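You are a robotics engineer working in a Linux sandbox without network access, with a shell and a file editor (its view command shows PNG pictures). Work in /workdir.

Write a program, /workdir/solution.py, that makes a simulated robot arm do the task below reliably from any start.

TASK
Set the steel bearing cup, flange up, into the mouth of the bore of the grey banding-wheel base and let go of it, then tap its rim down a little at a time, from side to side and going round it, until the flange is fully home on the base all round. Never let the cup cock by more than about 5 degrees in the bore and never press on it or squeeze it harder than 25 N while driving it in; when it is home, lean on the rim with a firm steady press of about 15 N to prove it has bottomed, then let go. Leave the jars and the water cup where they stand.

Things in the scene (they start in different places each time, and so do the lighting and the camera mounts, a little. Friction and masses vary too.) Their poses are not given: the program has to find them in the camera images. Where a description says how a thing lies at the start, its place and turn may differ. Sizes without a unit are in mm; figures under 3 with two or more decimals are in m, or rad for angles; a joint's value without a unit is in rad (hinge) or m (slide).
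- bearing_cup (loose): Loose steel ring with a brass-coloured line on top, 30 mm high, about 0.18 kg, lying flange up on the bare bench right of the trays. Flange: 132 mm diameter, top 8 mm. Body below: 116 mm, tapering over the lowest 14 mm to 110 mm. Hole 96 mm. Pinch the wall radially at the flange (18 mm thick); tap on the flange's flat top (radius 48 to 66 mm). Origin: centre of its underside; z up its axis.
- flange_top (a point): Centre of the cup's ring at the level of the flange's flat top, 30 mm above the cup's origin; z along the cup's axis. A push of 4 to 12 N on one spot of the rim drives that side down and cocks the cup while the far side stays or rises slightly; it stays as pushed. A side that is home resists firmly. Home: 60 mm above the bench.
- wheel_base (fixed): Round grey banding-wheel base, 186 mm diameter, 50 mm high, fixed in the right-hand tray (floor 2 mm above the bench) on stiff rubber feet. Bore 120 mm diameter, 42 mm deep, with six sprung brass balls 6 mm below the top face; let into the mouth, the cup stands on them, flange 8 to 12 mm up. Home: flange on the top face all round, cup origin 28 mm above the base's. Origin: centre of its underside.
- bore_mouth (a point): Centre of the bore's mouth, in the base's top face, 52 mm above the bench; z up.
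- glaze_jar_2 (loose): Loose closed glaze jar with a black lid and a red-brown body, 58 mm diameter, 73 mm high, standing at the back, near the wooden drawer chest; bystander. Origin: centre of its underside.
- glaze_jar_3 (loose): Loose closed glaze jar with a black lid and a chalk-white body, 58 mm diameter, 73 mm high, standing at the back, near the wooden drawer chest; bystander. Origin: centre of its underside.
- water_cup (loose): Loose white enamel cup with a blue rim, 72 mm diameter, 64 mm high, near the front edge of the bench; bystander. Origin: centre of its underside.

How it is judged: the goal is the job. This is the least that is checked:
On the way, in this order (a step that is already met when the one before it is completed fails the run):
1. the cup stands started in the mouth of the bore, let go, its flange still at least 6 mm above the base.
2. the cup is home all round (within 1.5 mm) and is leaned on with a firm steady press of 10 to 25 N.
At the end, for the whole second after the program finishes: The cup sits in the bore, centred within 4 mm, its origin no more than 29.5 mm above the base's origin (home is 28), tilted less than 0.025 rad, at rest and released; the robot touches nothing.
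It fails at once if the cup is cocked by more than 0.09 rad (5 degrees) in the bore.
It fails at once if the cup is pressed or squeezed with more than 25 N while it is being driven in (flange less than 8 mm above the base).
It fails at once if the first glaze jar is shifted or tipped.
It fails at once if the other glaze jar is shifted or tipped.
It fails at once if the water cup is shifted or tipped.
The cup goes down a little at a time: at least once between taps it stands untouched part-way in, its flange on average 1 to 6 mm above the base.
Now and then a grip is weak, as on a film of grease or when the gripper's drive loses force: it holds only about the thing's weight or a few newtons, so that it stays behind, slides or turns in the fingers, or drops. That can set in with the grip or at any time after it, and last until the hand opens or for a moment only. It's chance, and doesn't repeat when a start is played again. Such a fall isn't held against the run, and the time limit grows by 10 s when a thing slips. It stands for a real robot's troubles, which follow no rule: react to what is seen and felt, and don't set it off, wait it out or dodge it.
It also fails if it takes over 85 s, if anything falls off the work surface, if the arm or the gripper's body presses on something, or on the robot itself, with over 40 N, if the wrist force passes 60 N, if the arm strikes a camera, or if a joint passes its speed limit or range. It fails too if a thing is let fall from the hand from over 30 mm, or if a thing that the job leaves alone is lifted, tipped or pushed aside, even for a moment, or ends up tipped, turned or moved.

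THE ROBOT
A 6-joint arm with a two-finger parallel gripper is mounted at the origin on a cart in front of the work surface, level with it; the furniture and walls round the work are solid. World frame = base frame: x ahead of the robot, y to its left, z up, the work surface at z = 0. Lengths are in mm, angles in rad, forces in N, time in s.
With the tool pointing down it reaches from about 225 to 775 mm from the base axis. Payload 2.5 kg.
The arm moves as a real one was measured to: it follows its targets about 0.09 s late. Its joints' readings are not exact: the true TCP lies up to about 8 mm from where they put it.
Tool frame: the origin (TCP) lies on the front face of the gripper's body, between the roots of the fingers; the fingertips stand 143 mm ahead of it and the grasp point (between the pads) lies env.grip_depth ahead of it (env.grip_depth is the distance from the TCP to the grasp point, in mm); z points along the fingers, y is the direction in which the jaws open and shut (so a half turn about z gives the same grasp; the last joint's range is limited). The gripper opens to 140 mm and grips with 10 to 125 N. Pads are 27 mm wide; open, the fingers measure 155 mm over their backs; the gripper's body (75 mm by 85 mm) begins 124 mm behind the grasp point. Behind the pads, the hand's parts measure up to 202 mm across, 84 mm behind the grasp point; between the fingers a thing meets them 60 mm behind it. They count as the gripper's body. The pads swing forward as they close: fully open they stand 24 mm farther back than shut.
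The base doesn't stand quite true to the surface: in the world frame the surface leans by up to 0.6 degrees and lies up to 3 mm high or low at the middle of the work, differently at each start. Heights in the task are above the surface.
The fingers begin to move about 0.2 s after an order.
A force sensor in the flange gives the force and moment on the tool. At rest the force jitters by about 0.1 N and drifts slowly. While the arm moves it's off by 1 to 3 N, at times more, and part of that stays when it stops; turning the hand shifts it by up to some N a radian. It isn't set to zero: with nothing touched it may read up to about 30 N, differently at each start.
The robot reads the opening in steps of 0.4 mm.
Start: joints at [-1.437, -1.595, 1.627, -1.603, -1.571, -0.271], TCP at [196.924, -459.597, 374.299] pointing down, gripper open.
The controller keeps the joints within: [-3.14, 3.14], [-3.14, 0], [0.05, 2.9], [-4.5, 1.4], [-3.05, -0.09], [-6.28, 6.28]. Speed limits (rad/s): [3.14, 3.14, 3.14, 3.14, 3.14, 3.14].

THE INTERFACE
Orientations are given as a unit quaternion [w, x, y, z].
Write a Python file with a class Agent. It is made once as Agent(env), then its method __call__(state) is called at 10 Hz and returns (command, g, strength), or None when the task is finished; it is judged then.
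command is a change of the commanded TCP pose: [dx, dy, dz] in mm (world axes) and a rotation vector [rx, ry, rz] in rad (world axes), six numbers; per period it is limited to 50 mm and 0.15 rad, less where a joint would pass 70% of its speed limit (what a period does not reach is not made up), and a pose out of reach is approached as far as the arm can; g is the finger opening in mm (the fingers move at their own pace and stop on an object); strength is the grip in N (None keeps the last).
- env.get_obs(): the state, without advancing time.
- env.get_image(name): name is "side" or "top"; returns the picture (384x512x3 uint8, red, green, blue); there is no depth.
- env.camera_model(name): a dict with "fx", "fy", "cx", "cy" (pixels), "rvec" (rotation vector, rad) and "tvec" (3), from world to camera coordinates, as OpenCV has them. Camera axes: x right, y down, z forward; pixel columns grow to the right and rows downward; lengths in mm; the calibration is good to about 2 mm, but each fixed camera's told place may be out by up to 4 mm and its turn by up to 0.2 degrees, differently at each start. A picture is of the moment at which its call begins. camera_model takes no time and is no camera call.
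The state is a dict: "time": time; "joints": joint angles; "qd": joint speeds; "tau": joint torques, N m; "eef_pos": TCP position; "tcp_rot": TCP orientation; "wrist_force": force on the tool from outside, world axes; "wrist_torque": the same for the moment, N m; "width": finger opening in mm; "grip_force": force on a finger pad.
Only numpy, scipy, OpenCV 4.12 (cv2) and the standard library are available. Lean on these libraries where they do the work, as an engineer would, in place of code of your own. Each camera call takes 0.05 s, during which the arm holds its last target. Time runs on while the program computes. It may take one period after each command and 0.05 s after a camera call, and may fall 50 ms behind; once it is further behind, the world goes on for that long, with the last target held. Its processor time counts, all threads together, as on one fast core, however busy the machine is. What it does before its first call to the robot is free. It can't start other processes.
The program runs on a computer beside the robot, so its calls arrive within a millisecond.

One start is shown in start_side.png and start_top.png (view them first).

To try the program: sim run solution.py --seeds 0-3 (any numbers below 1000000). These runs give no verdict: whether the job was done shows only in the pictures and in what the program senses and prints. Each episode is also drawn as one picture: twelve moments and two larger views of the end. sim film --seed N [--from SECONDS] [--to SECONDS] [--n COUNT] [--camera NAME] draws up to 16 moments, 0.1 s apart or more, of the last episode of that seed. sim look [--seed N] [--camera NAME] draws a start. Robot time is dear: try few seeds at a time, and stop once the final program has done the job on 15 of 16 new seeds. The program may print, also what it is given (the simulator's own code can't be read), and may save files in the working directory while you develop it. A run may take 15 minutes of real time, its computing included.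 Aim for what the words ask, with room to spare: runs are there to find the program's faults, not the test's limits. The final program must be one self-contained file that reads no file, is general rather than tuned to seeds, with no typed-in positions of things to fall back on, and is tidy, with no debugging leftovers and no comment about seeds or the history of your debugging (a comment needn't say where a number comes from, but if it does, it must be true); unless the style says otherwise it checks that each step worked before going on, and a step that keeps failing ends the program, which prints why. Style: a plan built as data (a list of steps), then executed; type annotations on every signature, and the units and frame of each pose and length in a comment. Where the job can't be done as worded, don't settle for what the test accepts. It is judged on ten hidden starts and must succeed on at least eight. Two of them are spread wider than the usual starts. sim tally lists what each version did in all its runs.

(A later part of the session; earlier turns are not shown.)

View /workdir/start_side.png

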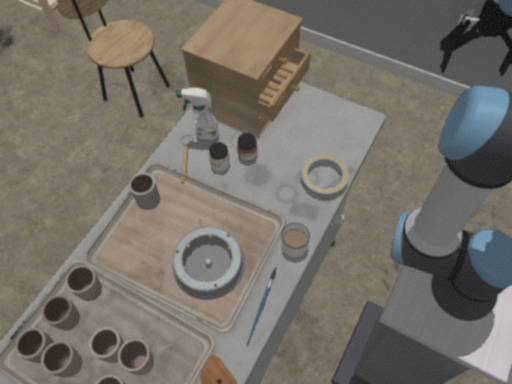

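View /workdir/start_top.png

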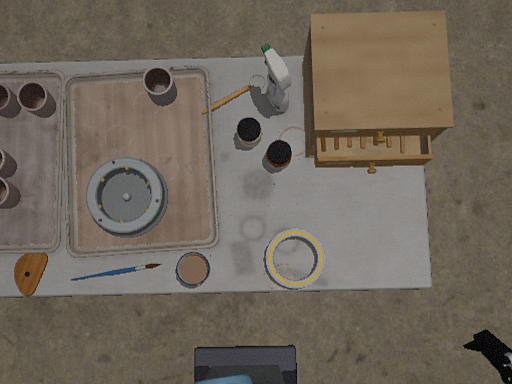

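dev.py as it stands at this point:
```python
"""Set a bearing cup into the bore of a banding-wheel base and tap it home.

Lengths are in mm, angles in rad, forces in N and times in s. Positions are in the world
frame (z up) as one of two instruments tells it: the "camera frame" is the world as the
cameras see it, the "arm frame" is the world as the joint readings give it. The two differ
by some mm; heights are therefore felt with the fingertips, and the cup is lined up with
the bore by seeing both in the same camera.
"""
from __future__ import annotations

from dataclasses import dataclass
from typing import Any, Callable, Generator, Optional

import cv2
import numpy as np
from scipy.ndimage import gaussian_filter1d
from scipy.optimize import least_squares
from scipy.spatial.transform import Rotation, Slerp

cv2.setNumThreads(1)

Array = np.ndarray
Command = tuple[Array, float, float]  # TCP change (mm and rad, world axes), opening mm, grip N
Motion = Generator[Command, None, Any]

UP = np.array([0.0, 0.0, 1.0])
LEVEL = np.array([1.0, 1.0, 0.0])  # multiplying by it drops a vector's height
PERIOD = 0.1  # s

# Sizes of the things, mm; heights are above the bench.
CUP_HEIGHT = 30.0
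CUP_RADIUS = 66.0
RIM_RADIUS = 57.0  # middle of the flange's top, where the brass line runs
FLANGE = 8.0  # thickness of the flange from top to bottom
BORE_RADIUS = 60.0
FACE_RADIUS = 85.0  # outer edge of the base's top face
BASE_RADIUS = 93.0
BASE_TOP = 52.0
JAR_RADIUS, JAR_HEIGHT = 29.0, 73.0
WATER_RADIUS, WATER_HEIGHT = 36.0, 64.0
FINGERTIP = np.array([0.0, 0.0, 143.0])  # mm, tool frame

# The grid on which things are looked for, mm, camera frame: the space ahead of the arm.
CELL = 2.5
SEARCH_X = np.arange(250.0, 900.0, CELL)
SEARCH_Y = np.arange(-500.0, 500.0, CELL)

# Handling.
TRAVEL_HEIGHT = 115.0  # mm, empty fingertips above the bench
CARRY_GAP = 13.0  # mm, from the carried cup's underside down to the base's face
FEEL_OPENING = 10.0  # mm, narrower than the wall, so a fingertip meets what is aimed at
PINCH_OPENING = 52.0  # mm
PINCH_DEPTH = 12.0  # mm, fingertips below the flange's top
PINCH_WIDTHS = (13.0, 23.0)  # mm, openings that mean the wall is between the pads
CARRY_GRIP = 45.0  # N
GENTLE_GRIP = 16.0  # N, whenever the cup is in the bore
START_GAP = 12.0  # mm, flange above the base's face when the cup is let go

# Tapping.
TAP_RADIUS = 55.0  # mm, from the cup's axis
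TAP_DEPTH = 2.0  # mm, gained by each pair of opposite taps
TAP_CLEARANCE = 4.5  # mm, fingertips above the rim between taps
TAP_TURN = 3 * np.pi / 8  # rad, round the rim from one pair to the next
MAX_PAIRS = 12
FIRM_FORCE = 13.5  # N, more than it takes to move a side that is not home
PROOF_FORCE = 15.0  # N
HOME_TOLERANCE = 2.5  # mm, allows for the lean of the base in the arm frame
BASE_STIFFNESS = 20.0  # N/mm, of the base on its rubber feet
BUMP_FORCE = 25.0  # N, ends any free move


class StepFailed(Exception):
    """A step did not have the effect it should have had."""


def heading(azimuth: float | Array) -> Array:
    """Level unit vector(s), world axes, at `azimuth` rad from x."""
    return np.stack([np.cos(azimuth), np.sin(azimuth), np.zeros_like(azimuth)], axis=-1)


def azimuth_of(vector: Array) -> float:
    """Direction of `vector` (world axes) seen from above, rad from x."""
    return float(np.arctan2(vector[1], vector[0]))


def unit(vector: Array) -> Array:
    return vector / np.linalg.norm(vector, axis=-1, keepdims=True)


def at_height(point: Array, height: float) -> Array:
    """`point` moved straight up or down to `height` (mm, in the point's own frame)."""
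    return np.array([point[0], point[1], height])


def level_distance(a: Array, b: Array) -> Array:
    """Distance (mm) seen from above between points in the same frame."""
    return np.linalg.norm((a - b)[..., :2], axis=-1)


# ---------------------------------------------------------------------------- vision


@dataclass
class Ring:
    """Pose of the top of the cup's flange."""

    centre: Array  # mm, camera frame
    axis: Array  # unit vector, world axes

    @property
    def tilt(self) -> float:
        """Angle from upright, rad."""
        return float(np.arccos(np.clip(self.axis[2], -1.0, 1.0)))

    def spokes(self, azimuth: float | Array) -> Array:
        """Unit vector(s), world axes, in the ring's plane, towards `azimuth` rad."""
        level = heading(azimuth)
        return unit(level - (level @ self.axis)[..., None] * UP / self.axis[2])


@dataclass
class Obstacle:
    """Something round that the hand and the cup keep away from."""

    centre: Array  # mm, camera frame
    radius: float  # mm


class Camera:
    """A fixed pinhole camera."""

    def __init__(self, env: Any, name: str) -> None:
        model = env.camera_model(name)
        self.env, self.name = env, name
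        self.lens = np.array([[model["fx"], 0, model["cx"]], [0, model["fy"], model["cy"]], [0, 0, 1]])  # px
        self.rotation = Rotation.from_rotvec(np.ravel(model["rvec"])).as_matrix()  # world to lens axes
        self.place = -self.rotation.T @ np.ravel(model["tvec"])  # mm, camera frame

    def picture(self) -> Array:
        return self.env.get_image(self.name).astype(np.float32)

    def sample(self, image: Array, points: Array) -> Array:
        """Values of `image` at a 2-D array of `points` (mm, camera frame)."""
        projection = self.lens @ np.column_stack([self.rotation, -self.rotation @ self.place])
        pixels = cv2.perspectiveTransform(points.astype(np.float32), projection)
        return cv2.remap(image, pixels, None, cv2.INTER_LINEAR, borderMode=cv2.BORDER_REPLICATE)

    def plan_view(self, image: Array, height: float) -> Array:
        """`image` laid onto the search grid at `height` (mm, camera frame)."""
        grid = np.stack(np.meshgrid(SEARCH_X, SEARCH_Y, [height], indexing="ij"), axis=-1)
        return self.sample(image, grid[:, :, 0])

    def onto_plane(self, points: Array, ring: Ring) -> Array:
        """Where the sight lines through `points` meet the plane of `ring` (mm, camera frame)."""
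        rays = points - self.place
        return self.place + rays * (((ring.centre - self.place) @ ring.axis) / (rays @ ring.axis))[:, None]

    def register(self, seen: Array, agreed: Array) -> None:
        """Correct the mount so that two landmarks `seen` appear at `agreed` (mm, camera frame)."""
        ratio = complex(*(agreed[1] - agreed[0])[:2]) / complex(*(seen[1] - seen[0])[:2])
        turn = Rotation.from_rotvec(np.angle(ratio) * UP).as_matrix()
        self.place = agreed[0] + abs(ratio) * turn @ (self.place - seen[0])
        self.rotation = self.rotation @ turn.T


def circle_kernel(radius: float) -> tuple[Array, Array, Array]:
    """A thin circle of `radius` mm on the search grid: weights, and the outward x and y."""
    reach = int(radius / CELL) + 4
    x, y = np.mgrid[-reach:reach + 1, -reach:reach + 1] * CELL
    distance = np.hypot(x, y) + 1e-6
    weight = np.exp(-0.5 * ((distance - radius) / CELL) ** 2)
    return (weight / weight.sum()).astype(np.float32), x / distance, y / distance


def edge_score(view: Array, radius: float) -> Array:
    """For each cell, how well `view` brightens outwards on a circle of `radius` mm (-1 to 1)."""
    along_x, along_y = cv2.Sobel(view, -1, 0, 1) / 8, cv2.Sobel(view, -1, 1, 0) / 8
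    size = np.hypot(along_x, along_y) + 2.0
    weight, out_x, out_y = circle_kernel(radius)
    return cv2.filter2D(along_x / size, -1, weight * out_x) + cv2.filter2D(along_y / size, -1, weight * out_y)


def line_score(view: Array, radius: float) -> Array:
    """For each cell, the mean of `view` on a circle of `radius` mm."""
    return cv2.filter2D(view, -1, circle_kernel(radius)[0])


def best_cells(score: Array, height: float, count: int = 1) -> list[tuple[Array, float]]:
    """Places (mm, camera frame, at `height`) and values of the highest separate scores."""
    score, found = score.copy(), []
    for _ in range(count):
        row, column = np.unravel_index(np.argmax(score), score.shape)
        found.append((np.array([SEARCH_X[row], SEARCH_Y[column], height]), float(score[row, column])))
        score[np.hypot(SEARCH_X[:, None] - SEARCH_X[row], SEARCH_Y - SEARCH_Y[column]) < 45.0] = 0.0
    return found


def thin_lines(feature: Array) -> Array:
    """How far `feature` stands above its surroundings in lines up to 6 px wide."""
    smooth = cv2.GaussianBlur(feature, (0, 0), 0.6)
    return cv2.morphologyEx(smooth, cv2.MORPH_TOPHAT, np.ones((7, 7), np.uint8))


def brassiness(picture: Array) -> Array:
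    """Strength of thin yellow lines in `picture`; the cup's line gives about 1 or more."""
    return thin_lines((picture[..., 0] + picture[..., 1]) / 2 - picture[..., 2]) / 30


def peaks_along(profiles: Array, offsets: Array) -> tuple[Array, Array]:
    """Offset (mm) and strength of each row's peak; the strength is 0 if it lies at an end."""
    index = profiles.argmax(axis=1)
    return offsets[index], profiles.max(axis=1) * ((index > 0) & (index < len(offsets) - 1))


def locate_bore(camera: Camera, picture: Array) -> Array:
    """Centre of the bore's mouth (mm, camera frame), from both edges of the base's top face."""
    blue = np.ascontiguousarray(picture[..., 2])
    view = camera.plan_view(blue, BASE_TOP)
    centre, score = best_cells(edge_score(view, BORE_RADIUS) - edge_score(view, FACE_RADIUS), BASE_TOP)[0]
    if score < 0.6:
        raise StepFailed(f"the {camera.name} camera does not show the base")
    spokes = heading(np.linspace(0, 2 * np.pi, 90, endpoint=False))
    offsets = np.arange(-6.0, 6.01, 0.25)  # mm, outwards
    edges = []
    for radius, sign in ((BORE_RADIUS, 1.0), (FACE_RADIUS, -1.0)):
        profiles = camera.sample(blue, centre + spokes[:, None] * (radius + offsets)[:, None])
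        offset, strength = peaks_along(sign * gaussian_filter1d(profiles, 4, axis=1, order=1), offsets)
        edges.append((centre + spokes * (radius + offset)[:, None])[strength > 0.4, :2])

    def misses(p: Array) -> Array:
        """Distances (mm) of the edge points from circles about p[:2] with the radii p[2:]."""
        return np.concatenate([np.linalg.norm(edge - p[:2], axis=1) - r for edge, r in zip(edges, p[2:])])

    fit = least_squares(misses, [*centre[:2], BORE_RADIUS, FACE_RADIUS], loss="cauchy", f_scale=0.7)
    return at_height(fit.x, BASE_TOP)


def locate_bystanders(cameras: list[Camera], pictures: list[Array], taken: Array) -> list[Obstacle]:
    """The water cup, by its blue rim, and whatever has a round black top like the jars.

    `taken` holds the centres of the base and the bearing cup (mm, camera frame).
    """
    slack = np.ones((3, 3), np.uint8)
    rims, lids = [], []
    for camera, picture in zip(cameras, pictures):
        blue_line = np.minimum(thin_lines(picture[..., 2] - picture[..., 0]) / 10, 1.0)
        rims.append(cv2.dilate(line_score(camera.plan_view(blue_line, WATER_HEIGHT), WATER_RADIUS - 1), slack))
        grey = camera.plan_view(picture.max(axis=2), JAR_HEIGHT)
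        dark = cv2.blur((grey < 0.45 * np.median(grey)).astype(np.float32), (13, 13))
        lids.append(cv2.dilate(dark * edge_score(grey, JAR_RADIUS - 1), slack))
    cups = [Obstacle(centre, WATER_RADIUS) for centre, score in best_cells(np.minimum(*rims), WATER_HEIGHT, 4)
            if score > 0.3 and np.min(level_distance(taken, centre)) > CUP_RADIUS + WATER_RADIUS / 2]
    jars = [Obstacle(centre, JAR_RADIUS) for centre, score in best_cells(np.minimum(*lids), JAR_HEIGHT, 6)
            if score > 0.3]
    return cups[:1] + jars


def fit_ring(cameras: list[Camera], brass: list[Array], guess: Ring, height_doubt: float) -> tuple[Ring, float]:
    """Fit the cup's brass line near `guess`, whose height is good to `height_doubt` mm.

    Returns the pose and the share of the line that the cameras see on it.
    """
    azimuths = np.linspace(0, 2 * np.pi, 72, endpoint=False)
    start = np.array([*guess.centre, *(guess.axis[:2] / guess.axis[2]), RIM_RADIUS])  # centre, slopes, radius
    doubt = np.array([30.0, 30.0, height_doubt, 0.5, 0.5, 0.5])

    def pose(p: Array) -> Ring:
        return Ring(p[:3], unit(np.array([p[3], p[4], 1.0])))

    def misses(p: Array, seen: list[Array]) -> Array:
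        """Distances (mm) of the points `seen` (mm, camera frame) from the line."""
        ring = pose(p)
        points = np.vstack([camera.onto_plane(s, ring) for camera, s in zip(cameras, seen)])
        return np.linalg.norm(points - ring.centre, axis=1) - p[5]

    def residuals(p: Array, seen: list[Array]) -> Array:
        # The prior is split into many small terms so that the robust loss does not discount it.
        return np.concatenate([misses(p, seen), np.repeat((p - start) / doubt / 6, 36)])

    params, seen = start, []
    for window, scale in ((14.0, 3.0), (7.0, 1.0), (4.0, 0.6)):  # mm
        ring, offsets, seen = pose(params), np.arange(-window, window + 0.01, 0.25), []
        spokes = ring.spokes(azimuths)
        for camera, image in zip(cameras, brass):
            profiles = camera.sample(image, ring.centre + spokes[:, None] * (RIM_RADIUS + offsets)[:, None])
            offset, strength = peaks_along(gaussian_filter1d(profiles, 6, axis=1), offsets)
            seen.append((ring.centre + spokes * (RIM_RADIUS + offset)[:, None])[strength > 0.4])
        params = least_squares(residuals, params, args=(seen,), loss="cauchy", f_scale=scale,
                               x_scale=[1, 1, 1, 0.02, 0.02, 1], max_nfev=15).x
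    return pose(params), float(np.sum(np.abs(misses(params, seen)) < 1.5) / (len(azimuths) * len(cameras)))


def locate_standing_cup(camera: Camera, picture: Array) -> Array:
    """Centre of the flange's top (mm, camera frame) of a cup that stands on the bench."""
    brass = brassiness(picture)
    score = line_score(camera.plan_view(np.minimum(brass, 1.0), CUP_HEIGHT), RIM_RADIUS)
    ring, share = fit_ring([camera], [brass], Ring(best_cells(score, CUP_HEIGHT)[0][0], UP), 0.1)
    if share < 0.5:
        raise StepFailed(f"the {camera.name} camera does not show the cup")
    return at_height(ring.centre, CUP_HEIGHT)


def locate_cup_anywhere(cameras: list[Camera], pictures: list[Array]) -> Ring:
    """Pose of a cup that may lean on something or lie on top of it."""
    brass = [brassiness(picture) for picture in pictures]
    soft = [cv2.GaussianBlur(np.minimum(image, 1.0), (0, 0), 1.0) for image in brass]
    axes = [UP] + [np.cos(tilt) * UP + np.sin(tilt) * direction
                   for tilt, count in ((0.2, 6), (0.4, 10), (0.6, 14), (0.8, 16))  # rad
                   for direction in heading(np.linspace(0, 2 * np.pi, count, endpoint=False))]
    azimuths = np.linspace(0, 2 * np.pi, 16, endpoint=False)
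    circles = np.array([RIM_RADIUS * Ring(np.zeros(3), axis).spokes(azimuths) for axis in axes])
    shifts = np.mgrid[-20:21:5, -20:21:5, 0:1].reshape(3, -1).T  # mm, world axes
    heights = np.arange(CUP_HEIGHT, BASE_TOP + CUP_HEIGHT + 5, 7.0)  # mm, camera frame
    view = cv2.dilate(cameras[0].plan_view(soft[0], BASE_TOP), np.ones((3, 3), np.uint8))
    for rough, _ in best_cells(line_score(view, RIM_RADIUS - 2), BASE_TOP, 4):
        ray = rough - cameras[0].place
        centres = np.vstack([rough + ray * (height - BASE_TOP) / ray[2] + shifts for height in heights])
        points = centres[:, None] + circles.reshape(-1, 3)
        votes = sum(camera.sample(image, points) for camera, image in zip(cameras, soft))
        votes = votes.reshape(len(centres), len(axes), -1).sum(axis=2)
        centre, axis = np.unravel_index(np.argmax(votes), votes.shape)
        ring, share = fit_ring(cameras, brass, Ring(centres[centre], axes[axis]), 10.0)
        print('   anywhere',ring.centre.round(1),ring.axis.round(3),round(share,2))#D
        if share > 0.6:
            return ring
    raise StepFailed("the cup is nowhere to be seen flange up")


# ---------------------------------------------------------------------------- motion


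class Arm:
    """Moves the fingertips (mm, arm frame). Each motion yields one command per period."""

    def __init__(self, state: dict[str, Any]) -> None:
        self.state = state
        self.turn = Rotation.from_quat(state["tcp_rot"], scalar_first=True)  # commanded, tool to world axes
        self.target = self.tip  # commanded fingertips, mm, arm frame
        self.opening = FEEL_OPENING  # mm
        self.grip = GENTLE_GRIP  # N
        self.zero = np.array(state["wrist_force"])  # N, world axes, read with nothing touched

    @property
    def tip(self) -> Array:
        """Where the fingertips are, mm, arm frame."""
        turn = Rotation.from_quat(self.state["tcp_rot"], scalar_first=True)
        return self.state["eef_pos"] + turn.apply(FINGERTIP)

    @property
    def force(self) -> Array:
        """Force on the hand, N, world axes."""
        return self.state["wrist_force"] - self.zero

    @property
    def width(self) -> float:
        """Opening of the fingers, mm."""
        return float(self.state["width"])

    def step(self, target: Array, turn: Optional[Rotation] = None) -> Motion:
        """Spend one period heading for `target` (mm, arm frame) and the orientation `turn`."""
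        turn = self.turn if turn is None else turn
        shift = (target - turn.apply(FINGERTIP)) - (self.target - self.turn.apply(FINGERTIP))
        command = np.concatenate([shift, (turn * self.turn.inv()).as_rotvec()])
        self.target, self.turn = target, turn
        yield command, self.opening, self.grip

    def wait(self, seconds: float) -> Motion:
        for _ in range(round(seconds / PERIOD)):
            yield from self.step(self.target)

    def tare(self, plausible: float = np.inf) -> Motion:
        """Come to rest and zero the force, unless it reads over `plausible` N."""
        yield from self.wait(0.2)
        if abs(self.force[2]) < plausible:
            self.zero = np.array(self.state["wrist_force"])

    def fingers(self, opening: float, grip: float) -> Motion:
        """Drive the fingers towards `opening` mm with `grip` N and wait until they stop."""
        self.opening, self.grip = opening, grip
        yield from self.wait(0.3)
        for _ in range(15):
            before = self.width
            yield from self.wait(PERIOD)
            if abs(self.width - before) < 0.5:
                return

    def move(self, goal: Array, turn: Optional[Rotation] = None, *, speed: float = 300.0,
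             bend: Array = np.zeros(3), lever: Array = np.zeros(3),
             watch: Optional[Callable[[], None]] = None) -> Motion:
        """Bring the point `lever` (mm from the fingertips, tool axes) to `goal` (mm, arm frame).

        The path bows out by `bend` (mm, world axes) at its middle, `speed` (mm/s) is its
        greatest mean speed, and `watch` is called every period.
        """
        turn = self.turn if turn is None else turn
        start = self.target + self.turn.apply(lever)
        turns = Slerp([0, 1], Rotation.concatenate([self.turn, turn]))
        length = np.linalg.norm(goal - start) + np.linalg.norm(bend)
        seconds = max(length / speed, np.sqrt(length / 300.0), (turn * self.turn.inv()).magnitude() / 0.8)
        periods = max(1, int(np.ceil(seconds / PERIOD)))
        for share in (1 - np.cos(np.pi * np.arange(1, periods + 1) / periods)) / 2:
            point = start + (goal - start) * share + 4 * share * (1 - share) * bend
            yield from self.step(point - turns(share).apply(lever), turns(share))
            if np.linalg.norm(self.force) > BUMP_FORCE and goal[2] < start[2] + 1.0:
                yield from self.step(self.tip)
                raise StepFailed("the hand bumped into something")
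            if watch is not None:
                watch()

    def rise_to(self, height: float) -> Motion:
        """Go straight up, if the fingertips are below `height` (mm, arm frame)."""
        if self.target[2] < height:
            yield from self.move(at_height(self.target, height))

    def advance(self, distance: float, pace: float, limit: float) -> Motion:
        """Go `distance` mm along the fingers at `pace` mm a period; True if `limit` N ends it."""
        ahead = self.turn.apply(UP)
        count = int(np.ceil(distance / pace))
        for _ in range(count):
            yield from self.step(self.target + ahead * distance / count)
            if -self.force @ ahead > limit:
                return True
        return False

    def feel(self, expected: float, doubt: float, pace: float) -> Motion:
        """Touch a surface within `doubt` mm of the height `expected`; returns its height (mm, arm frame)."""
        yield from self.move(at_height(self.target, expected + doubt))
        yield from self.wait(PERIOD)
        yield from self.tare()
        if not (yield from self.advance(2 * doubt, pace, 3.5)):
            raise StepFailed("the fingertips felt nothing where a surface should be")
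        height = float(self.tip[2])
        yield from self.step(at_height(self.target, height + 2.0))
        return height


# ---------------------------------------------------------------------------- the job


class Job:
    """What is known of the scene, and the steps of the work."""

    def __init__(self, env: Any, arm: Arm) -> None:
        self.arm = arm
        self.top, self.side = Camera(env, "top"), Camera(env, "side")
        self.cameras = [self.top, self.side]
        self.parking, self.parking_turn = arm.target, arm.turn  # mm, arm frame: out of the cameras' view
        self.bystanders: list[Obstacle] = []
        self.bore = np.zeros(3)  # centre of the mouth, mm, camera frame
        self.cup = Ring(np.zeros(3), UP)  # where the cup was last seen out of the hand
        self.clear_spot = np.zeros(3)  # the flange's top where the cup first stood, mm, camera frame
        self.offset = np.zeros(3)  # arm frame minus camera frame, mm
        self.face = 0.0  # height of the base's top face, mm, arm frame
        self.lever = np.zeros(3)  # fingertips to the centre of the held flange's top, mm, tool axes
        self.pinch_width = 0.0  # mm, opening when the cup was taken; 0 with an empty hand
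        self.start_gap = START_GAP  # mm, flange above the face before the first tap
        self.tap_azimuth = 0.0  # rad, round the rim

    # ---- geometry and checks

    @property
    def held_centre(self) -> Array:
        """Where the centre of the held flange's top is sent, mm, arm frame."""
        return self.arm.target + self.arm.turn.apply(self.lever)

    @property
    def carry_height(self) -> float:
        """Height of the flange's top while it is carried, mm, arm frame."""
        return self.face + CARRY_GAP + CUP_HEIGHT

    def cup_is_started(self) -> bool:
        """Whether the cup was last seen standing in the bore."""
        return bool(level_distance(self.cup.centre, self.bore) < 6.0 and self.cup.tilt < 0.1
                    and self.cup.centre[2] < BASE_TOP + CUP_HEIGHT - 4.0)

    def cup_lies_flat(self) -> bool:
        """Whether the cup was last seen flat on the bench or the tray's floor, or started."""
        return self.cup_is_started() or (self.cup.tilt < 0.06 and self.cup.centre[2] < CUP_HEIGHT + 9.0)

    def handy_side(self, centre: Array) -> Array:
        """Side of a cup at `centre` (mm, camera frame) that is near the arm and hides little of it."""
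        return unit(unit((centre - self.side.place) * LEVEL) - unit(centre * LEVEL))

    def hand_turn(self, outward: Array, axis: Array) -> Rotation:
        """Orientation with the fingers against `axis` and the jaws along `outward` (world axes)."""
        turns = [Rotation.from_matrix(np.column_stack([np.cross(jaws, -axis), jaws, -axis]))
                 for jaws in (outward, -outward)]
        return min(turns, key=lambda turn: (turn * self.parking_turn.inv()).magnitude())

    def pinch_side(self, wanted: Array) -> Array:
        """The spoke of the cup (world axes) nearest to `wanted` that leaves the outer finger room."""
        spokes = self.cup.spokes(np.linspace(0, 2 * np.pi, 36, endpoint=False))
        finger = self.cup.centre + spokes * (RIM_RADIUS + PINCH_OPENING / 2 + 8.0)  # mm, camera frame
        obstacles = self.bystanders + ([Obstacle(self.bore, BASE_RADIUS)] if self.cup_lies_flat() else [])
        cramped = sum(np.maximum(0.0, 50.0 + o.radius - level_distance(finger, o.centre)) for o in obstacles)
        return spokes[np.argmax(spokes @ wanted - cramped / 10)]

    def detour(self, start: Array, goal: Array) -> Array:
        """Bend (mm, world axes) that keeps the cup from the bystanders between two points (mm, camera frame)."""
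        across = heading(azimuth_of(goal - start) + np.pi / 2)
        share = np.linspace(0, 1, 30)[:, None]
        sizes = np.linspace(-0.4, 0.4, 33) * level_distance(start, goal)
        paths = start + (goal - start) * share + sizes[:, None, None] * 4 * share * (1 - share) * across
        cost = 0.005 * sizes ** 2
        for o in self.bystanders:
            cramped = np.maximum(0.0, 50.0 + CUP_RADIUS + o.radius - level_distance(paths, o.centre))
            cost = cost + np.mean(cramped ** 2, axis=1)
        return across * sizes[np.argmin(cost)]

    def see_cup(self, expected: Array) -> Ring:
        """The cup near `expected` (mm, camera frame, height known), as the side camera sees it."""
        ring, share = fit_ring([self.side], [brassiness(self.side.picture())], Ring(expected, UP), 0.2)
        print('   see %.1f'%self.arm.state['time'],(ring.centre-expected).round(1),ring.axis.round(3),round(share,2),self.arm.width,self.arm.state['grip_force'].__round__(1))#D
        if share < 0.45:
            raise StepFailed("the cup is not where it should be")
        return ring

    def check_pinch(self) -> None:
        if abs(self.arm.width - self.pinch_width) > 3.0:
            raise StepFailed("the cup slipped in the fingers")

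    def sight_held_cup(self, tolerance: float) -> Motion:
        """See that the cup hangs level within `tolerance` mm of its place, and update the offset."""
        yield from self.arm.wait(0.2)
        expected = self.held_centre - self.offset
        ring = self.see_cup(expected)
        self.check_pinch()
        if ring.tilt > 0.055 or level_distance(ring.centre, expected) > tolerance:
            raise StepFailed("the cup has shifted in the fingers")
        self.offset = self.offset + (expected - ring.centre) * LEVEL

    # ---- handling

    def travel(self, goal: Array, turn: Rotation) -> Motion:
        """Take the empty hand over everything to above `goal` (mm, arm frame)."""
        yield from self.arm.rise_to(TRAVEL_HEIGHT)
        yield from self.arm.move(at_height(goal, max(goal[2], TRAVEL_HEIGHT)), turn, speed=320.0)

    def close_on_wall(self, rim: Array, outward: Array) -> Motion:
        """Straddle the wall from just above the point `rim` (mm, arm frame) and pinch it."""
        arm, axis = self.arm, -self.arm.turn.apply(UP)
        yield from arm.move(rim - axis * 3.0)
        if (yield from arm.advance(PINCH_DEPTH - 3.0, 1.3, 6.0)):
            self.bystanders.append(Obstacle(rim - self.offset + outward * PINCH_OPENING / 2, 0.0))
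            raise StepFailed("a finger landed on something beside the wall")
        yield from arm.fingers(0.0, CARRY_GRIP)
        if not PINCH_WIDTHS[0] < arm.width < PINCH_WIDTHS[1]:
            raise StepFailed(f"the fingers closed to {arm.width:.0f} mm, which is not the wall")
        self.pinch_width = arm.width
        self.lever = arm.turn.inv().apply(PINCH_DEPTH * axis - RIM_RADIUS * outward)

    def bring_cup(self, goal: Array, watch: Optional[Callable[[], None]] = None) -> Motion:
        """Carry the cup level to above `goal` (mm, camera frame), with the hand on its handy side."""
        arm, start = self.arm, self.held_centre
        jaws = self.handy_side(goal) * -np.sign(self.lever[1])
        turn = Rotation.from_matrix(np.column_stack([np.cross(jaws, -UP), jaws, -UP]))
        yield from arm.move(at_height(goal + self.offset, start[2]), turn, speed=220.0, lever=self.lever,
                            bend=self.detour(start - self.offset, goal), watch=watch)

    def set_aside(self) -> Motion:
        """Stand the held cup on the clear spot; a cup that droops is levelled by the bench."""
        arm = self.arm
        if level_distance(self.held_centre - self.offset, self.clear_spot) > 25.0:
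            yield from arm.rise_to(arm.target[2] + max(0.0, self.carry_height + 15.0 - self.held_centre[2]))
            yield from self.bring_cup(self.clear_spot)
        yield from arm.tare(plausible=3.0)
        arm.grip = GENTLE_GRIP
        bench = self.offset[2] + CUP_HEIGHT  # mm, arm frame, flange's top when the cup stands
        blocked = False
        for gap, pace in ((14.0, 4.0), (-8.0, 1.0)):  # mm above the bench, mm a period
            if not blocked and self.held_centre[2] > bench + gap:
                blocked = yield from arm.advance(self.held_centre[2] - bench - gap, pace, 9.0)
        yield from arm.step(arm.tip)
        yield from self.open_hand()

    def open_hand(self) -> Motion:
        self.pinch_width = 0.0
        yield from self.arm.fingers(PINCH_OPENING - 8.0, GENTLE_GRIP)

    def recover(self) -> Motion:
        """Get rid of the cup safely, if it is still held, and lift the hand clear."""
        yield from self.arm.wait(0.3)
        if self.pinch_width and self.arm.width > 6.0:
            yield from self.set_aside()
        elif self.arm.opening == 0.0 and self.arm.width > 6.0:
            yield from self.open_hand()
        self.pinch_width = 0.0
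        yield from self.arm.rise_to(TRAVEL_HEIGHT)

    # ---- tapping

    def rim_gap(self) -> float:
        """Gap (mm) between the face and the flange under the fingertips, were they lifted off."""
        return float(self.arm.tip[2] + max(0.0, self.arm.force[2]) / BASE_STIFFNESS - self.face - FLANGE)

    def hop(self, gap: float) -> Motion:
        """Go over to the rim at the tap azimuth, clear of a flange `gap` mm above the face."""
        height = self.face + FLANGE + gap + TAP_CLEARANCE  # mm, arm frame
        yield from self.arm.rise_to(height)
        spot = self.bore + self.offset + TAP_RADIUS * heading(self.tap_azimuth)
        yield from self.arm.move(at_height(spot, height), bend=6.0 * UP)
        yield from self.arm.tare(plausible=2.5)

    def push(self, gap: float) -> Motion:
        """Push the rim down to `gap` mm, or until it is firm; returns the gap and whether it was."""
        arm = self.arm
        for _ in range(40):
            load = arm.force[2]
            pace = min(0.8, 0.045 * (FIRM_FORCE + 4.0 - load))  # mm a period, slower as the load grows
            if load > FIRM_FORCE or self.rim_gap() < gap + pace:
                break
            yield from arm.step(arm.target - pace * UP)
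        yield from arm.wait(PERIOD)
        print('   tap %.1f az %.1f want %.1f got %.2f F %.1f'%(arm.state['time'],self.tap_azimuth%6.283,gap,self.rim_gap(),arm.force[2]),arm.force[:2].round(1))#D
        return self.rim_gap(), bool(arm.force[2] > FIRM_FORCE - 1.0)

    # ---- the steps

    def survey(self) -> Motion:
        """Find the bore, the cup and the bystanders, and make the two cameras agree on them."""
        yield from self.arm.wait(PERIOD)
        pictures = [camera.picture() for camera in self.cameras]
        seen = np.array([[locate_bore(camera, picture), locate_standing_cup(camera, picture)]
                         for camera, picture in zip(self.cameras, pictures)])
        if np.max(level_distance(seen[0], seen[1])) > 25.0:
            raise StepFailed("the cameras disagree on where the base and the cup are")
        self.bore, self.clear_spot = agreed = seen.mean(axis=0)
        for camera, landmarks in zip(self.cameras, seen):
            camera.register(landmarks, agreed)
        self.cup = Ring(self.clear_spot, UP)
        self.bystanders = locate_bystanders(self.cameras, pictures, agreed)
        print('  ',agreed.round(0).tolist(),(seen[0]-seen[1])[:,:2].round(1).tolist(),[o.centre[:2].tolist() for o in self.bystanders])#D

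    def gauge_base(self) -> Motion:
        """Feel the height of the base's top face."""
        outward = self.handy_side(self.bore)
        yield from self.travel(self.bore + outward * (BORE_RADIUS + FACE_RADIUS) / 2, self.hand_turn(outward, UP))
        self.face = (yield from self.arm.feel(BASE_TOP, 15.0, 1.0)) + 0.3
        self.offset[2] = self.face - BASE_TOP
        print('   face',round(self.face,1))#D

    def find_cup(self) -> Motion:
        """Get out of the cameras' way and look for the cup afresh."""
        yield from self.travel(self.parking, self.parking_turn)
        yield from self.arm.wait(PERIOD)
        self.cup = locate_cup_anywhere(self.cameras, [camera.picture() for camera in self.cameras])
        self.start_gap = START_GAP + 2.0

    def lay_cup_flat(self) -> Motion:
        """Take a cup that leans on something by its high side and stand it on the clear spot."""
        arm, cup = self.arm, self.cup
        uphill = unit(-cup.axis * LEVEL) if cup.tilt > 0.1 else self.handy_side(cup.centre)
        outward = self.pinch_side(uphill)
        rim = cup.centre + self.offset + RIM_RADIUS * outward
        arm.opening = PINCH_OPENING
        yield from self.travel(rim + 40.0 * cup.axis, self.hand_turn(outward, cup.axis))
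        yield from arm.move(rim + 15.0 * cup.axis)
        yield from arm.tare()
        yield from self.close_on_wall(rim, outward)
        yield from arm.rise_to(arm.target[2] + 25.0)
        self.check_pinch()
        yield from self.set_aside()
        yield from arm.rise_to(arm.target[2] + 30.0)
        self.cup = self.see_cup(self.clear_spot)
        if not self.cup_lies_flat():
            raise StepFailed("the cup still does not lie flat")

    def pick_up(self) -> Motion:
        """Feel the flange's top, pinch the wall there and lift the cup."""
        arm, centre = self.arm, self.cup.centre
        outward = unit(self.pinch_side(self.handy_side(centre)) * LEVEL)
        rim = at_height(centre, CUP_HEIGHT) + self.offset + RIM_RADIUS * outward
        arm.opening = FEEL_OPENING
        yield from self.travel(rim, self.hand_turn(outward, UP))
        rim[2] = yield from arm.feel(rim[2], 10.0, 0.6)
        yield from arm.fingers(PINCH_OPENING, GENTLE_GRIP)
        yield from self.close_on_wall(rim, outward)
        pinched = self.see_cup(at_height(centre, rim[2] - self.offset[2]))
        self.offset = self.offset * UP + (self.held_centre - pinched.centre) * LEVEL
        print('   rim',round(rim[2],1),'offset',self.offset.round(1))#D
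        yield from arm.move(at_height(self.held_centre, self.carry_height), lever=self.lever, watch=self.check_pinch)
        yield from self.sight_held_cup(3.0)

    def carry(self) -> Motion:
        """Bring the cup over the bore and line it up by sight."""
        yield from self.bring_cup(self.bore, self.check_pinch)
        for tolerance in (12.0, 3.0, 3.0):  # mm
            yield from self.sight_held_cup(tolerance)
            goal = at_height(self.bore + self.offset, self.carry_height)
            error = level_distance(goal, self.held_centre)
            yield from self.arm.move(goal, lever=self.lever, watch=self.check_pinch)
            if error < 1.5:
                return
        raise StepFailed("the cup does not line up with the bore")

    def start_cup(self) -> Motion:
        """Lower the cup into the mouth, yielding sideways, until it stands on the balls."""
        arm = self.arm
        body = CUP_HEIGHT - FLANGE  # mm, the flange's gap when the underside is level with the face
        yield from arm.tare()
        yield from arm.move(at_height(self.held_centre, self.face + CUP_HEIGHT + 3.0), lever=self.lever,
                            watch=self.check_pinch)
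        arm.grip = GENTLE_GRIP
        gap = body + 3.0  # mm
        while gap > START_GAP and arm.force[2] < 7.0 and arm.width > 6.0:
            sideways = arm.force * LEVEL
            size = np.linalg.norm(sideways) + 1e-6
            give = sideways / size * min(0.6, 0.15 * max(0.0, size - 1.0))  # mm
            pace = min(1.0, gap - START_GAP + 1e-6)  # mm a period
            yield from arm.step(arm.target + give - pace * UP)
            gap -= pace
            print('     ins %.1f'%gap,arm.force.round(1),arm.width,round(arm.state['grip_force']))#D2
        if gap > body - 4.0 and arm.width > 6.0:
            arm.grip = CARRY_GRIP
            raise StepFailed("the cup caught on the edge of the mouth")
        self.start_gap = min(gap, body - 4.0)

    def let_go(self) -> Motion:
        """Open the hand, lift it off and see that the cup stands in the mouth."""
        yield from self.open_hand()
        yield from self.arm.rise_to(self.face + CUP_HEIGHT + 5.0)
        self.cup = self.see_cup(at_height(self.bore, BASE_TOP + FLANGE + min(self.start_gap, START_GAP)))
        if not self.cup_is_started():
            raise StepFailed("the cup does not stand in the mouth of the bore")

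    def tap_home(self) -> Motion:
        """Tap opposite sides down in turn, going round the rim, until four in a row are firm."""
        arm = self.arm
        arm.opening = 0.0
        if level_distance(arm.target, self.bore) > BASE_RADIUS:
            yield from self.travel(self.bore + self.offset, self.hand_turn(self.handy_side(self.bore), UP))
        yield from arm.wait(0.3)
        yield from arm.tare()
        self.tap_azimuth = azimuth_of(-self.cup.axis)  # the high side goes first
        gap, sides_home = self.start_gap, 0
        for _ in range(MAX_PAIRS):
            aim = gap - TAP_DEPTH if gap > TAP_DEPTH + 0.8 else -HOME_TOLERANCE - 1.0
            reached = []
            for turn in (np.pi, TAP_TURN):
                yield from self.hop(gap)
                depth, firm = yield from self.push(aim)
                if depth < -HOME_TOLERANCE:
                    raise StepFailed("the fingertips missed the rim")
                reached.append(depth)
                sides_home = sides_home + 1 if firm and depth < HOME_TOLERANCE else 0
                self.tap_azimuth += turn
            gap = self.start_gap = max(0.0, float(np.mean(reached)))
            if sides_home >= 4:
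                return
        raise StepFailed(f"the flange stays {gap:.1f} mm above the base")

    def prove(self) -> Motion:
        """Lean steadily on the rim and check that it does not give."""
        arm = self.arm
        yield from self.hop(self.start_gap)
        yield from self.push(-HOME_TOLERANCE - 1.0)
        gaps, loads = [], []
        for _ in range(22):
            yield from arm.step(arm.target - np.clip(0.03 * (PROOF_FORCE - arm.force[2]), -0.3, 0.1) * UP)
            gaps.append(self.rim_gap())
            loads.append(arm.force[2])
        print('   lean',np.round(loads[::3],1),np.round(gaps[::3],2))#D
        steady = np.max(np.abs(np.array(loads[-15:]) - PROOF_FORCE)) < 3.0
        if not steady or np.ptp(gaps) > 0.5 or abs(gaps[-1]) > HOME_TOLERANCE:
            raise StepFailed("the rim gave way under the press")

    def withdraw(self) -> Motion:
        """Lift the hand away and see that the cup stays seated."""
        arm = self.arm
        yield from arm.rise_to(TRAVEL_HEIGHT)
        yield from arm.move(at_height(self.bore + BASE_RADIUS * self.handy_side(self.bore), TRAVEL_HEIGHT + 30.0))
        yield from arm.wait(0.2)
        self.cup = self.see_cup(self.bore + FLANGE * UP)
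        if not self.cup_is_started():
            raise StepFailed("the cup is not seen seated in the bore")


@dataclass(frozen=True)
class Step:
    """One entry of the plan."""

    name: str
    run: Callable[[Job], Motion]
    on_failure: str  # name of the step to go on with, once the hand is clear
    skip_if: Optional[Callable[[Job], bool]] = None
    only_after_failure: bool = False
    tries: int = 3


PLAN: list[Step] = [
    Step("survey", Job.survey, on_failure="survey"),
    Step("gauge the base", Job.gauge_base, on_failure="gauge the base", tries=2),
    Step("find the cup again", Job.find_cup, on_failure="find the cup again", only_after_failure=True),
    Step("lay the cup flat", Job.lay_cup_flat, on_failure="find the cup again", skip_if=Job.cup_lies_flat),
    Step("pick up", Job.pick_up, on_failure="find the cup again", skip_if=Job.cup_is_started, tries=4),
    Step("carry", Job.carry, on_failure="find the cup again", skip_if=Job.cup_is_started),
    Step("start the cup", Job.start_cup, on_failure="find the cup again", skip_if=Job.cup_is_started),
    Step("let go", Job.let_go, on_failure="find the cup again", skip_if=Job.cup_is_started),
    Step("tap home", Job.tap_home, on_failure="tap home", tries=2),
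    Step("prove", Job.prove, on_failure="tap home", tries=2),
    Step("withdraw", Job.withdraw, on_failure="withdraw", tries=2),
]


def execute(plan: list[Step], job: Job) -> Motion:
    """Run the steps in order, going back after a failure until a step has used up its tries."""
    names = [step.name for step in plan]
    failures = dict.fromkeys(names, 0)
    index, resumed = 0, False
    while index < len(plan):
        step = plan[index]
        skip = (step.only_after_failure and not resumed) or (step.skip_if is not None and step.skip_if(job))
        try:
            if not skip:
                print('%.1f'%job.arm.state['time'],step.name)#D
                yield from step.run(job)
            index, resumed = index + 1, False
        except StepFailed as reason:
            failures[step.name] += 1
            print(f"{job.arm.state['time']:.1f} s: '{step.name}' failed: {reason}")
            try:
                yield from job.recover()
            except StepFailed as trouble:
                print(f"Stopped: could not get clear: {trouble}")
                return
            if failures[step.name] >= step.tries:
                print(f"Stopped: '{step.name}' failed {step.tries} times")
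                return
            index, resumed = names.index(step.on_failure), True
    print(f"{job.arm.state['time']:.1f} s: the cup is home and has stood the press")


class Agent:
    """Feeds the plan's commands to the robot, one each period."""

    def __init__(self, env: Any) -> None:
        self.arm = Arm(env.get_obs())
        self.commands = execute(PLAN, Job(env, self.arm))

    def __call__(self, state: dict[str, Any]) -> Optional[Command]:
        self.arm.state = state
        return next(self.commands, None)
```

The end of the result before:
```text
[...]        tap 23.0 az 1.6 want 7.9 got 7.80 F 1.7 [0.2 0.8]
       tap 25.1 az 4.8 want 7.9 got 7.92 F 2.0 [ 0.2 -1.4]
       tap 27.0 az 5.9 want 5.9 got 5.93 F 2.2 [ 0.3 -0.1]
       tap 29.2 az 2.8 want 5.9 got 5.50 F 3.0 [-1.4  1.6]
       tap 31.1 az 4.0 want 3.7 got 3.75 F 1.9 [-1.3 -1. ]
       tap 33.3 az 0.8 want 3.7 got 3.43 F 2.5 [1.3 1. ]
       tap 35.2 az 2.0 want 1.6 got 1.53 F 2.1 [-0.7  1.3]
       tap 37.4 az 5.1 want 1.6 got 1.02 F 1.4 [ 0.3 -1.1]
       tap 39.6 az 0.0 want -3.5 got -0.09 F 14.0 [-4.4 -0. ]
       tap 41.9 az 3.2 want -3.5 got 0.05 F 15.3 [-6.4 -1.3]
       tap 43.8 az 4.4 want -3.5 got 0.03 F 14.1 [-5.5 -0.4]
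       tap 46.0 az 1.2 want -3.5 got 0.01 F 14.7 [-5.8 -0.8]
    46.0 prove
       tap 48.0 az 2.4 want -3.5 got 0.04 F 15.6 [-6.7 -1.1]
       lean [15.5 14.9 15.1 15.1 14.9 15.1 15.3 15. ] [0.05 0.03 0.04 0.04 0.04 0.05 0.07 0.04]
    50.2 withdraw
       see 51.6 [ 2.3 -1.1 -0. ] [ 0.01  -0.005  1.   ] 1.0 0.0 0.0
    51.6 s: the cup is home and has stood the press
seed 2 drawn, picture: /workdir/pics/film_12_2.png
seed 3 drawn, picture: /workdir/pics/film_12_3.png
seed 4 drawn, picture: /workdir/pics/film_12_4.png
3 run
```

```bash
cd /workdir; python3 - <<'E'
s=open('dev.py').read()
def R(a,b,n=1):
    global s
    assert s.count(a)>=1,a
    assert n==0 or s.count(a)==n,(a,s.count(a))
    s=s.replace(a,b)
R('''CARRY_GRIP = 45.0  # N
GENTLE_GRIP = 16.0  # N, whenever the cup is in the bore
''','''GRIP = 21.0  # N, below what the cup may be squeezed with
''')
R("        self.grip = GENTLE_GRIP  # N\n","")
R("yield command, self.opening, self.grip","yield command, self.opening, GRIP")
R('''opening: float, grip: float) -> Motion:
        """Drive the fingers towards `opening` mm with `grip` N and wait until they stop."""
        self.opening, self.grip = opening, grip''','''opening: float) -> Motion:
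        """Drive the fingers towards `opening` mm and wait until they stop."""
        self.opening = opening''')
R(", CARRY_GRIP)",")");R(", GENTLE_GRIP)",")",0)
R("        arm.grip = GENTLE_GRIP\n","",0);R("            arm.grip = CARRY_GRIP\n","")
R("HOME_TOLERANCE = 2.5  # mm, allows for the lean of the base in the arm frame","HOME_TOLERANCE = 1.2  # mm, between the flange and the face\nOVERRUN = 2.5  # mm, fingertips this far below home have missed the rim")
R("-HOME_TOLERANCE - 1.0","-OVERRUN - 1.0",0);R("depth < -HOME_TOLERANCE","depth < -OVERRUN")
R("abs(gaps[-1]) > HOME_TOLERANCE","not -OVERRUN < gaps[-1] < HOME_TOLERANCE")
R('''        self.face = 0.0  # height of the base's top face, mm, arm frame
''','''        self.face = 0.0  # height of the base's top face at its centre, mm, arm frame
        self.face_slope = np.zeros(2)  # of that face, mm per mm along x and y, arm frame
''')
R('''        return float(self.arm.tip[2] + max(0.0, self.arm.force[2]) / BASE_STIFFNESS - self.face - FLANGE)
''','''        return self.arm.unloaded_height - self.home_height(self.arm.tip)
''')
R('''    def rim_gap(self)''','''    def home_height(self, point: Array) -> float:
        """Height (mm, arm frame) of the top of a flange that is home, at `point` (mm, arm frame)."""
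        return float(self.face + FLANGE + self.face_slope @ (point - self.bore)[:2])

    def rim_gap(self)''')
R('''        height = self.face + FLANGE + gap + TAP_CLEARANCE  # mm, arm frame
        yield from self.arm.rise_to(height)
        spot = self.bore + self.offset + TAP_RADIUS * heading(self.tap_azimuth)
        yield from self.arm.move(at_height(spot, height), bend=6.0 * UP)
''','''        spot = self.bore + self.offset + TAP_RADIUS * heading(self.tap_azimuth)  # mm, arm frame
        yield from self.arm.rise_to(self.home_height(self.arm.target) + gap + TAP_CLEARANCE)
        yield from self.arm.move(at_height(spot, self.home_height(spot) + gap + TAP_CLEARANCE), bend=6.0 * UP)
''')
R('''    @property
    def width(''','''    @property
    def unloaded_height(self) -> float:
        """Height (mm, arm frame) that the surface under the fingertips has when it is not pressed."""
        return float(self.tip[2] + max(0.0, self.force[2]) / CONTACT_STIFFNESS)

    @property
    def width(''')
R("BASE_STIFFNESS = 20.0  # N/mm, of the base on its rubber feet","CONTACT_STIFFNESS = 20.0  # N/mm, of the base on its rubber feet")
R("        height = float(self.tip[2])\n","        height = self.unloaded_height\n")
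a=s.index('        """Feel the height of the base');b=s.index("        self.offset[2] = self.face - BASE_TOP")
s=s[:a]+'''        """Feel the base's top face at three places, for its height and its lean."""
        side = self.handy_side(self.bore)
        spokes = heading(azimuth_of(side) + np.array([1, 2, 3]) * 2 * np.pi / 3) * (BORE_RADIUS + FACE_RADIUS) / 2
        yield from self.travel(self.bore + spokes[0], self.hand_turn(side, UP))
        heights = [(yield from self.arm.feel(BASE_TOP, 16.0, 1.0))]  # mm, arm frame
        for spoke in spokes[1:]:
            yield from self.arm.rise_to(heights[0] + 5.0)
            yield from self.arm.move(at_height(self.bore + spoke, heights[0] + 5.0), bend=6.0 * UP)
            heights.append((yield from self.arm.feel(heights[0], 5.0, 1.0)))
        plane = np.linalg.solve(spokes + UP, heights)
        self.face_slope, self.face = plane[:2], float(plane[2])
'''+s[b:]
R("print('   face',round(self.face,1))","print('   face',round(self.face,1),self.face_slope.round(4))")
R('''        yield from self.move(at_height(self.target, expected + doubt))
        yield from self.wait(PERIOD)
''','''        yield from self.move(at_height(self.target, expected + doubt))
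''')
open('dev.py','w').write(s)
E
cat > fault.py <<'E'

# ---- test harness: loosens or opens the fingers once
_Agent=Agent
import pickle,glob,os
class Agent(_Agent):
    def __init__(s,env):
        s.env=env; s.arm=Arm(env.get_obs()); s.job=Job(env,s.arm); s.commands=execute(PLAN,s.job); s.on=None; s.done=False
    def __call__(s,state):
        r=super().__call__(state)
        if r is None: return r
        j=s.job
        if not s.done and s.on is None and j.pinch_width and j.held_centre[2]>j.carry_height-3:
            c=j.held_centre-j.offset; d=level_distance(c,j.bore)
            if TRIGGER(c,d): s.on=0; print('FAULT at %.1f'%state['time'],c.round(),round(d))
        if s.on is not None and not s.done:
            s.on+=1
            if r[1]>5 or s.on>DUR: s.done=True
            else: return r[0],OPEN,r[2]
        return r
E
mk(){ (grep -v '#D2' dev.py; cat fault.py; echo "TRIGGER=lambda c,d:$2"; echo "OPEN=$3; DUR=$4") > $1; }
mk f1.py "c[1]>-40" 30 3; mk f2.py "d<170" 30 3; mk f3.py "True" 21 100
sim run f1.py --seeds 5; sim run f2.py --seeds 6; sim run f3.py --seeds 7
```

```text
seed 5: stopped at 95.01 s: out of time (95.01 s, 0.4 s of it while the program computed)
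  peaks (forces smoothed over 0.04 s; joint_speed as a share of its limit): {'wrist_N': 22.86, 'joint_speed': 0.43}
  printed:
    0.0 survey
       [[672.0, 183.0, 52.0], [485.0, -126.0, 30.0]] [[-1.2, -2.3], [-0.9, -0.5]] [[410.0, 115.0], [707.5, -10.0], [665.0, -107.5], [840.0, 162.5], [810.0, 445.0]]
    0.1 gauge the base
       face 58.3 [0.005  0.0096]
    8.9 pick up
       see 15.8 [-4.8 -0.  -0. ] [-0.007 -0.013  1.   ] 0.9 17.73 20.7
       rim 32.3 offset [4.8 0.  6.3]
       see 16.6 [ 0.   0.3 -0. ] [ 0.009 -0.001  1.   ] 0.9 17.73 20.2
    16.6 carry
    FAULT at 17.2 [529. -16.  95.] 245
    17.5 s: 'carry' failed: the cup slipped in the fingers
    24.4 find the cup again
       anywhere [544.5   3.4  44.9] [ 0.014 -0.281  0.96 ] 1.0
    25.8 lay the cup flat
    30.5 s: 'lay the cup flat' failed: the cup slipped in the fingers
    31.2 find the cup again
       anywhere [542.5   8.3  45.8] [ 0.016 -0.298  0.954] 1.0
    33.3 lay the cup flat
       see 46.0 [-0.4  2.2 -0. ] [-0.004 -0.009  1.   ] 0.96 44.128 0.0
    46.0 pick up
       see 55.8 [ 0.5 -0.6 -0. ] [-0.01  -0.014  1.   ] 0.89 18.124 20.1
       rim 32.3 offset [4.3 0.3 6.3]
       see 56.5 [ 0.1  0.3 -0. ] [ 0.007 -0.     1.   ] 0.9 18.124 19.6
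    56.5 carry
       see 58.5 [-0.7 -2.  -0. ] [ 0.014 -0.     1.   ] 0.89 18.124 19.6
       see 58.9 [-0. -0. -0.] [ 0.012 -0.002  1.   ] 0.89 18.124 19.6
    59.0 start the cup
    60.8 let go
       see 61.5 [ 1.1 -1.4 -0. ] [ 0.011 -0.014  1.   ] 0.9 44.128 0.0
    61.5 tap home
       tap 63.9 az 2.2 want 10.0 got 9.75 F 1.1 [-0.8  1.5]
       tap 66.0 az 5.4 want 10.0 got 9.98 F 1.9 [ 0.4 -1.1]
       tap 68.0 az 0.3 want 7.9 got 7.50 F 3.2 [ 0.9 -0.1]
       tap 70.2 az 3.4 want 7.9 got 7.46 F 3.2 [-1.6 -0.8]
       tap 72.2 az 4.6 want 5.5 got 5.19 F 3.2 [ 0.6 -1.1]
       tap 74.4 az 1.5 want 5.5 got 5.23 F 2.7 [-0.2  1.5]
       tap 76.4 az 2.6 want 3.2 got 2.91 F 3.3 [-1.3  0.6]
       tap 78.6 az 5.8 want 3.2 got 3.27 F 3.0 [ 0.6 -0.2]
       tap 80.5 az 0.7 want 1.1 got 1.20 F 2.6 [0.2 0.8]
       tap 82.7 az 3.8 want 1.1 got 0.71 F 1.4 [-1.3 -1.3]
       tap 84.9 az 5.0 want -3.5 got -0.10 F 15.5 [-5.8 -0.6]
       tap 87.2 az 1.9 want -3.5 got -0.02 F 14.3 [-5.3 -0.3]
       tap 89.2 az 3.0 want -3.5 got -0.05 F 15.5 [-6.  -0.5]
       tap 91.5 az 6.2 want -3.5 got -0.08 F 15.1 [-5.4 -1.1]
    91.5 prove
       tap 93.5 az 1.1 want -3.5 got -0.04 F 14.5 [-5.8 -0.2]
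seed 5 drawn, picture: /workdir/pics/film_13_5.png
1 run
seed 6: stopped at 95.01 s: out of time (95.01 s, 0.62 s of it while the program computed)
  peaks (forces smoothed over 0.04 s; joint_speed as a share of its limit): {'wrist_N': 18.58, 'joint_speed': 0.41}
  printed:
    0.0 survey
       [[622.0, 229.0, 52.0], [533.0, -133.0, 30.0]] [[-1.8, -2.6], [-0.5, -2.0]] [[412.5, 75.0], [812.5, 447.5], [665.0, -27.5], [702.5, -137.5], [842.5, 165.0]]
    0.1 gauge the base
       face 59.7 [-0.0024  0.0008]
    8.7 pick up
       see 15.1 [-2.8  0.6 -0. ] [ 0.003 -0.004  1.   ] 0.89 17.73 21.9
       rim 37.1 offset [ 2.8 -0.6  7.7]
       see 15.8 [ 0.   0.4 -0. ] [0.012 0.006 1.   ] 0.9 17.73 21.4
    15.8 carry
    FAULT at 16.9 [562.  99.  95.] 143
    17.2 s: 'carry' failed: the cup slipped in the fingers
    24.8 find the cup again
       anywhere [564.6 111.9  58. ] [-0.224 -0.463  0.858] 1.0
    26.3 lay the cup flat
    31.2 s: 'lay the cup flat' failed: the cup slipped in the fingers
    31.7 find the cup again
       anywhere [565.9 116.8  58.8] [-0.236 -0.477  0.846] 1.0
    34.2 lay the cup flat
       see 47.6 [ 0.1 -0.5 -0. ] [ 0.003 -0.003  1.   ] 0.93 44.128 0.0
    47.6 pick up
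       see 56.9 [-0.1 -0.5 -0. ] [ 0.005 -0.     1.   ] 0.9 17.73 21.6
       rim 37.1 offset [ 2.9 -0.6  7.7]
       see 57.6 [-0.   0.4 -0. ] [0.009 0.005 1.   ] 0.9 17.73 21.1
    57.6 carry
       see 59.8 [-0.1 -2.2 -0. ] [0.009 0.012 1.   ] 0.88 17.73 21.1
       see 60.1 [ 0.1 -0.1 -0. ] [0.006 0.014 1.   ] 0.88 17.73 21.1
    60.3 start the cup
    62.0 let go
       see 62.9 [ 1.2 -0.7 -0. ] [0.003 0.006 1.   ] 0.9 44.128 0.0
    62.9 tap home
       tap 64.9 az 4.3 want 10.0 got 9.69 F 0.9 [-0.2 -0.6]
       tap 67.0 az 1.1 want 10.0 got 9.85 F 1.5 [1.4 0.8]
       tap 68.9 az 2.3 want 7.8 got 7.62 F 1.6 [-1.2  0.4]
       tap 71.1 az 5.5 want 7.8 got 7.44 F 2.3 [ 1.1 -1.3]
       tap 73.1 az 0.4 want 5.5 got 5.28 F 2.6 [0.9 1.3]
       tap 75.3 az 3.5 want 5.5 got 5.08 F 2.4 [-2.  -1.5]
       tap 77.2 az 4.7 want 3.2 got 3.18 F 1.7 [ 0.1 -2. ]
       tap 79.4 az 1.5 want 3.2 got 3.20 F 2.4 [0.  1.5]
       tap 81.3 az 2.7 want 1.2 got 1.11 F 2.9 [-1.3  0.3]
       tap 83.5 az 5.9 want 1.2 got 1.10 F 3.0 [ 1.3 -1.2]
       tap 85.7 az 0.8 want -3.5 got 0.10 F 15.1 [-3.9 -0.6]
       tap 88.0 az 3.9 want -3.5 got -0.19 F 14.6 [-4.9 -1.3]
       tap 90.0 az 5.1 want -3.5 got -0.23 F 14.6 [-4.8 -0.8]
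       tap 92.2 az 1.9 want -3.5 got 0.02 F 15.2 [-5.  -1.1]
    92.2 prove
       tap 94.1 az 3.1 want -3.5 got -0.11 F 15.0 [-6.3 -1.1]
seed 6 drawn, picture: /workdir/pics/film_14_6.png
1 run
seed 7: stopped at 85.00 s: out of time (85.0 s, 0.47 s of it while the program computed)
  peaks (forces smoothed over 0.04 s; joint_speed as a share of its limit): {'wrist_N': 16.94, 'joint_speed': 0.35}
  printed:
    0.0 survey
       [[673.0, 176.0, 52.0], [510.0, -63.0, 30.0]] [[1.5, -0.7], [1.4, -0.4]] [[410.0, 115.0], [700.0, -27.5], [712.5, -110.0], [812.5, 450.0], [845.0, 165.0]]
    0.1 gauge the base
       face 61.0 [0.0093 0.0082]
    8.8 pick up
       see 15.6 [-1.5 -2.4 -0. ] [-0.009 -0.009  1.   ] 0.88 18.518 18.4
       rim 34.6 offset [1.5 2.4 9. ]
    FAULT at 16.0 [508. -65.  95.] 292
       see 16.3 [-12.3  19.8  -0. ] [-0.656  0.671  0.345] 0.96 20.881999999999998 0.0
    16.3 s: 'pick up' failed: the cup has shifted in the fingers
    20.3 find the cup again
       anywhere [490.9 -69.7  29.7] [-0.003 -0.008  1.   ] 1.0
    21.9 pick up
       see 28.9 [-0.9  1.2 -0. ] [-0.005 -0.008  1.   ] 0.88 18.124 18.7
       rim 34.4 offset [2.4 1.2 9. ]
       see 29.6 [-0.4  1.8 -0. ] [ 0.052 -0.012  0.999] 0.89 18.124 19.7
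    29.6 carry
       see 31.3 [-0.3 -0.3 -0. ] [0.058 0.021 0.998] 0.89 18.124 19.7
    31.3 s: 'carry' failed: the cup has shifted in the fingers
    38.4 find the cup again
       anywhere [509.  -62.   29.9] [-0.006 -0.01   1.   ] 1.0
    40.0 pick up
       see 47.0 [-0.2 -1.3 -0. ] [-0.004 -0.008  1.   ] 0.88 17.73 21.0
       rim 34.6 offset [2.9 0.7 9. ]
       see 47.8 [ 0.2  0.3 -0. ] [ 0.002 -0.003  1.   ] 0.88 17.73 20.4
    47.8 carry
       see 49.4 [ 0.1 -0.2 -0. ] [0.003 0.001 1.   ] 0.88 17.73 20.4
    49.6 start the cup
    51.3 let go
       see 52.1 [ 2.5 -1.8 -0. ] [ 0.048 -0.012  0.999] 0.9 44.128 0.0
    52.1 tap home
       tap 54.4 az 2.9 want 10.0 got 9.62 F 0.4 [-0.4 -0.3]
       tap 56.5 az 6.0 want 10.0 got 10.06 F 1.5 [ 1.2 -0.4]
       tap 58.5 az 0.9 want 7.8 got 7.42 F 2.9 [0.2 0.7]
       tap 60.6 az 4.1 want 7.8 got 7.83 F 1.1 [-1.  -1.4]
       tap 62.6 az 5.3 want 5.6 got 5.22 F 2.4 [ 0.7 -1. ]
       tap 64.8 az 2.1 want 5.6 got 5.39 F 2.6 [-1.3  0.7]
       tap 66.8 az 3.3 want 3.3 got 2.83 F 2.6 [-1.9  0.2]
       tap 69.0 az 0.1 want 3.3 got 3.42 F 2.7 [1.3 0.3]
       tap 71.0 az 1.3 want 1.1 got 0.69 F 3.1 [-0.2  1.9]
       tap 73.2 az 4.5 want 1.1 got 0.83 F 1.3 [ 0.  -0.8]
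       tap 75.4 az 5.6 want -3.5 got -0.19 F 14.6 [-4.  -0.7]
       tap 77.7 az 2.5 want -3.5 got -0.06 F 14.6 [-6.1 -0.7]
       tap 79.7 az 3.7 want -3.5 got -0.20 F 15.4 [-6.4 -0.9]
       tap 82.0 az 0.5 want -3.5 got -0.13 F 14.9 [-5.1 -0.7]
    82.0 prove
       tap 84.0 az 1.7 want -3.5 got -0.05 F 14.7 [-6.  -0.7]
seed 7 drawn, picture: /workdir/pics/film_15_7.png
1 run
```

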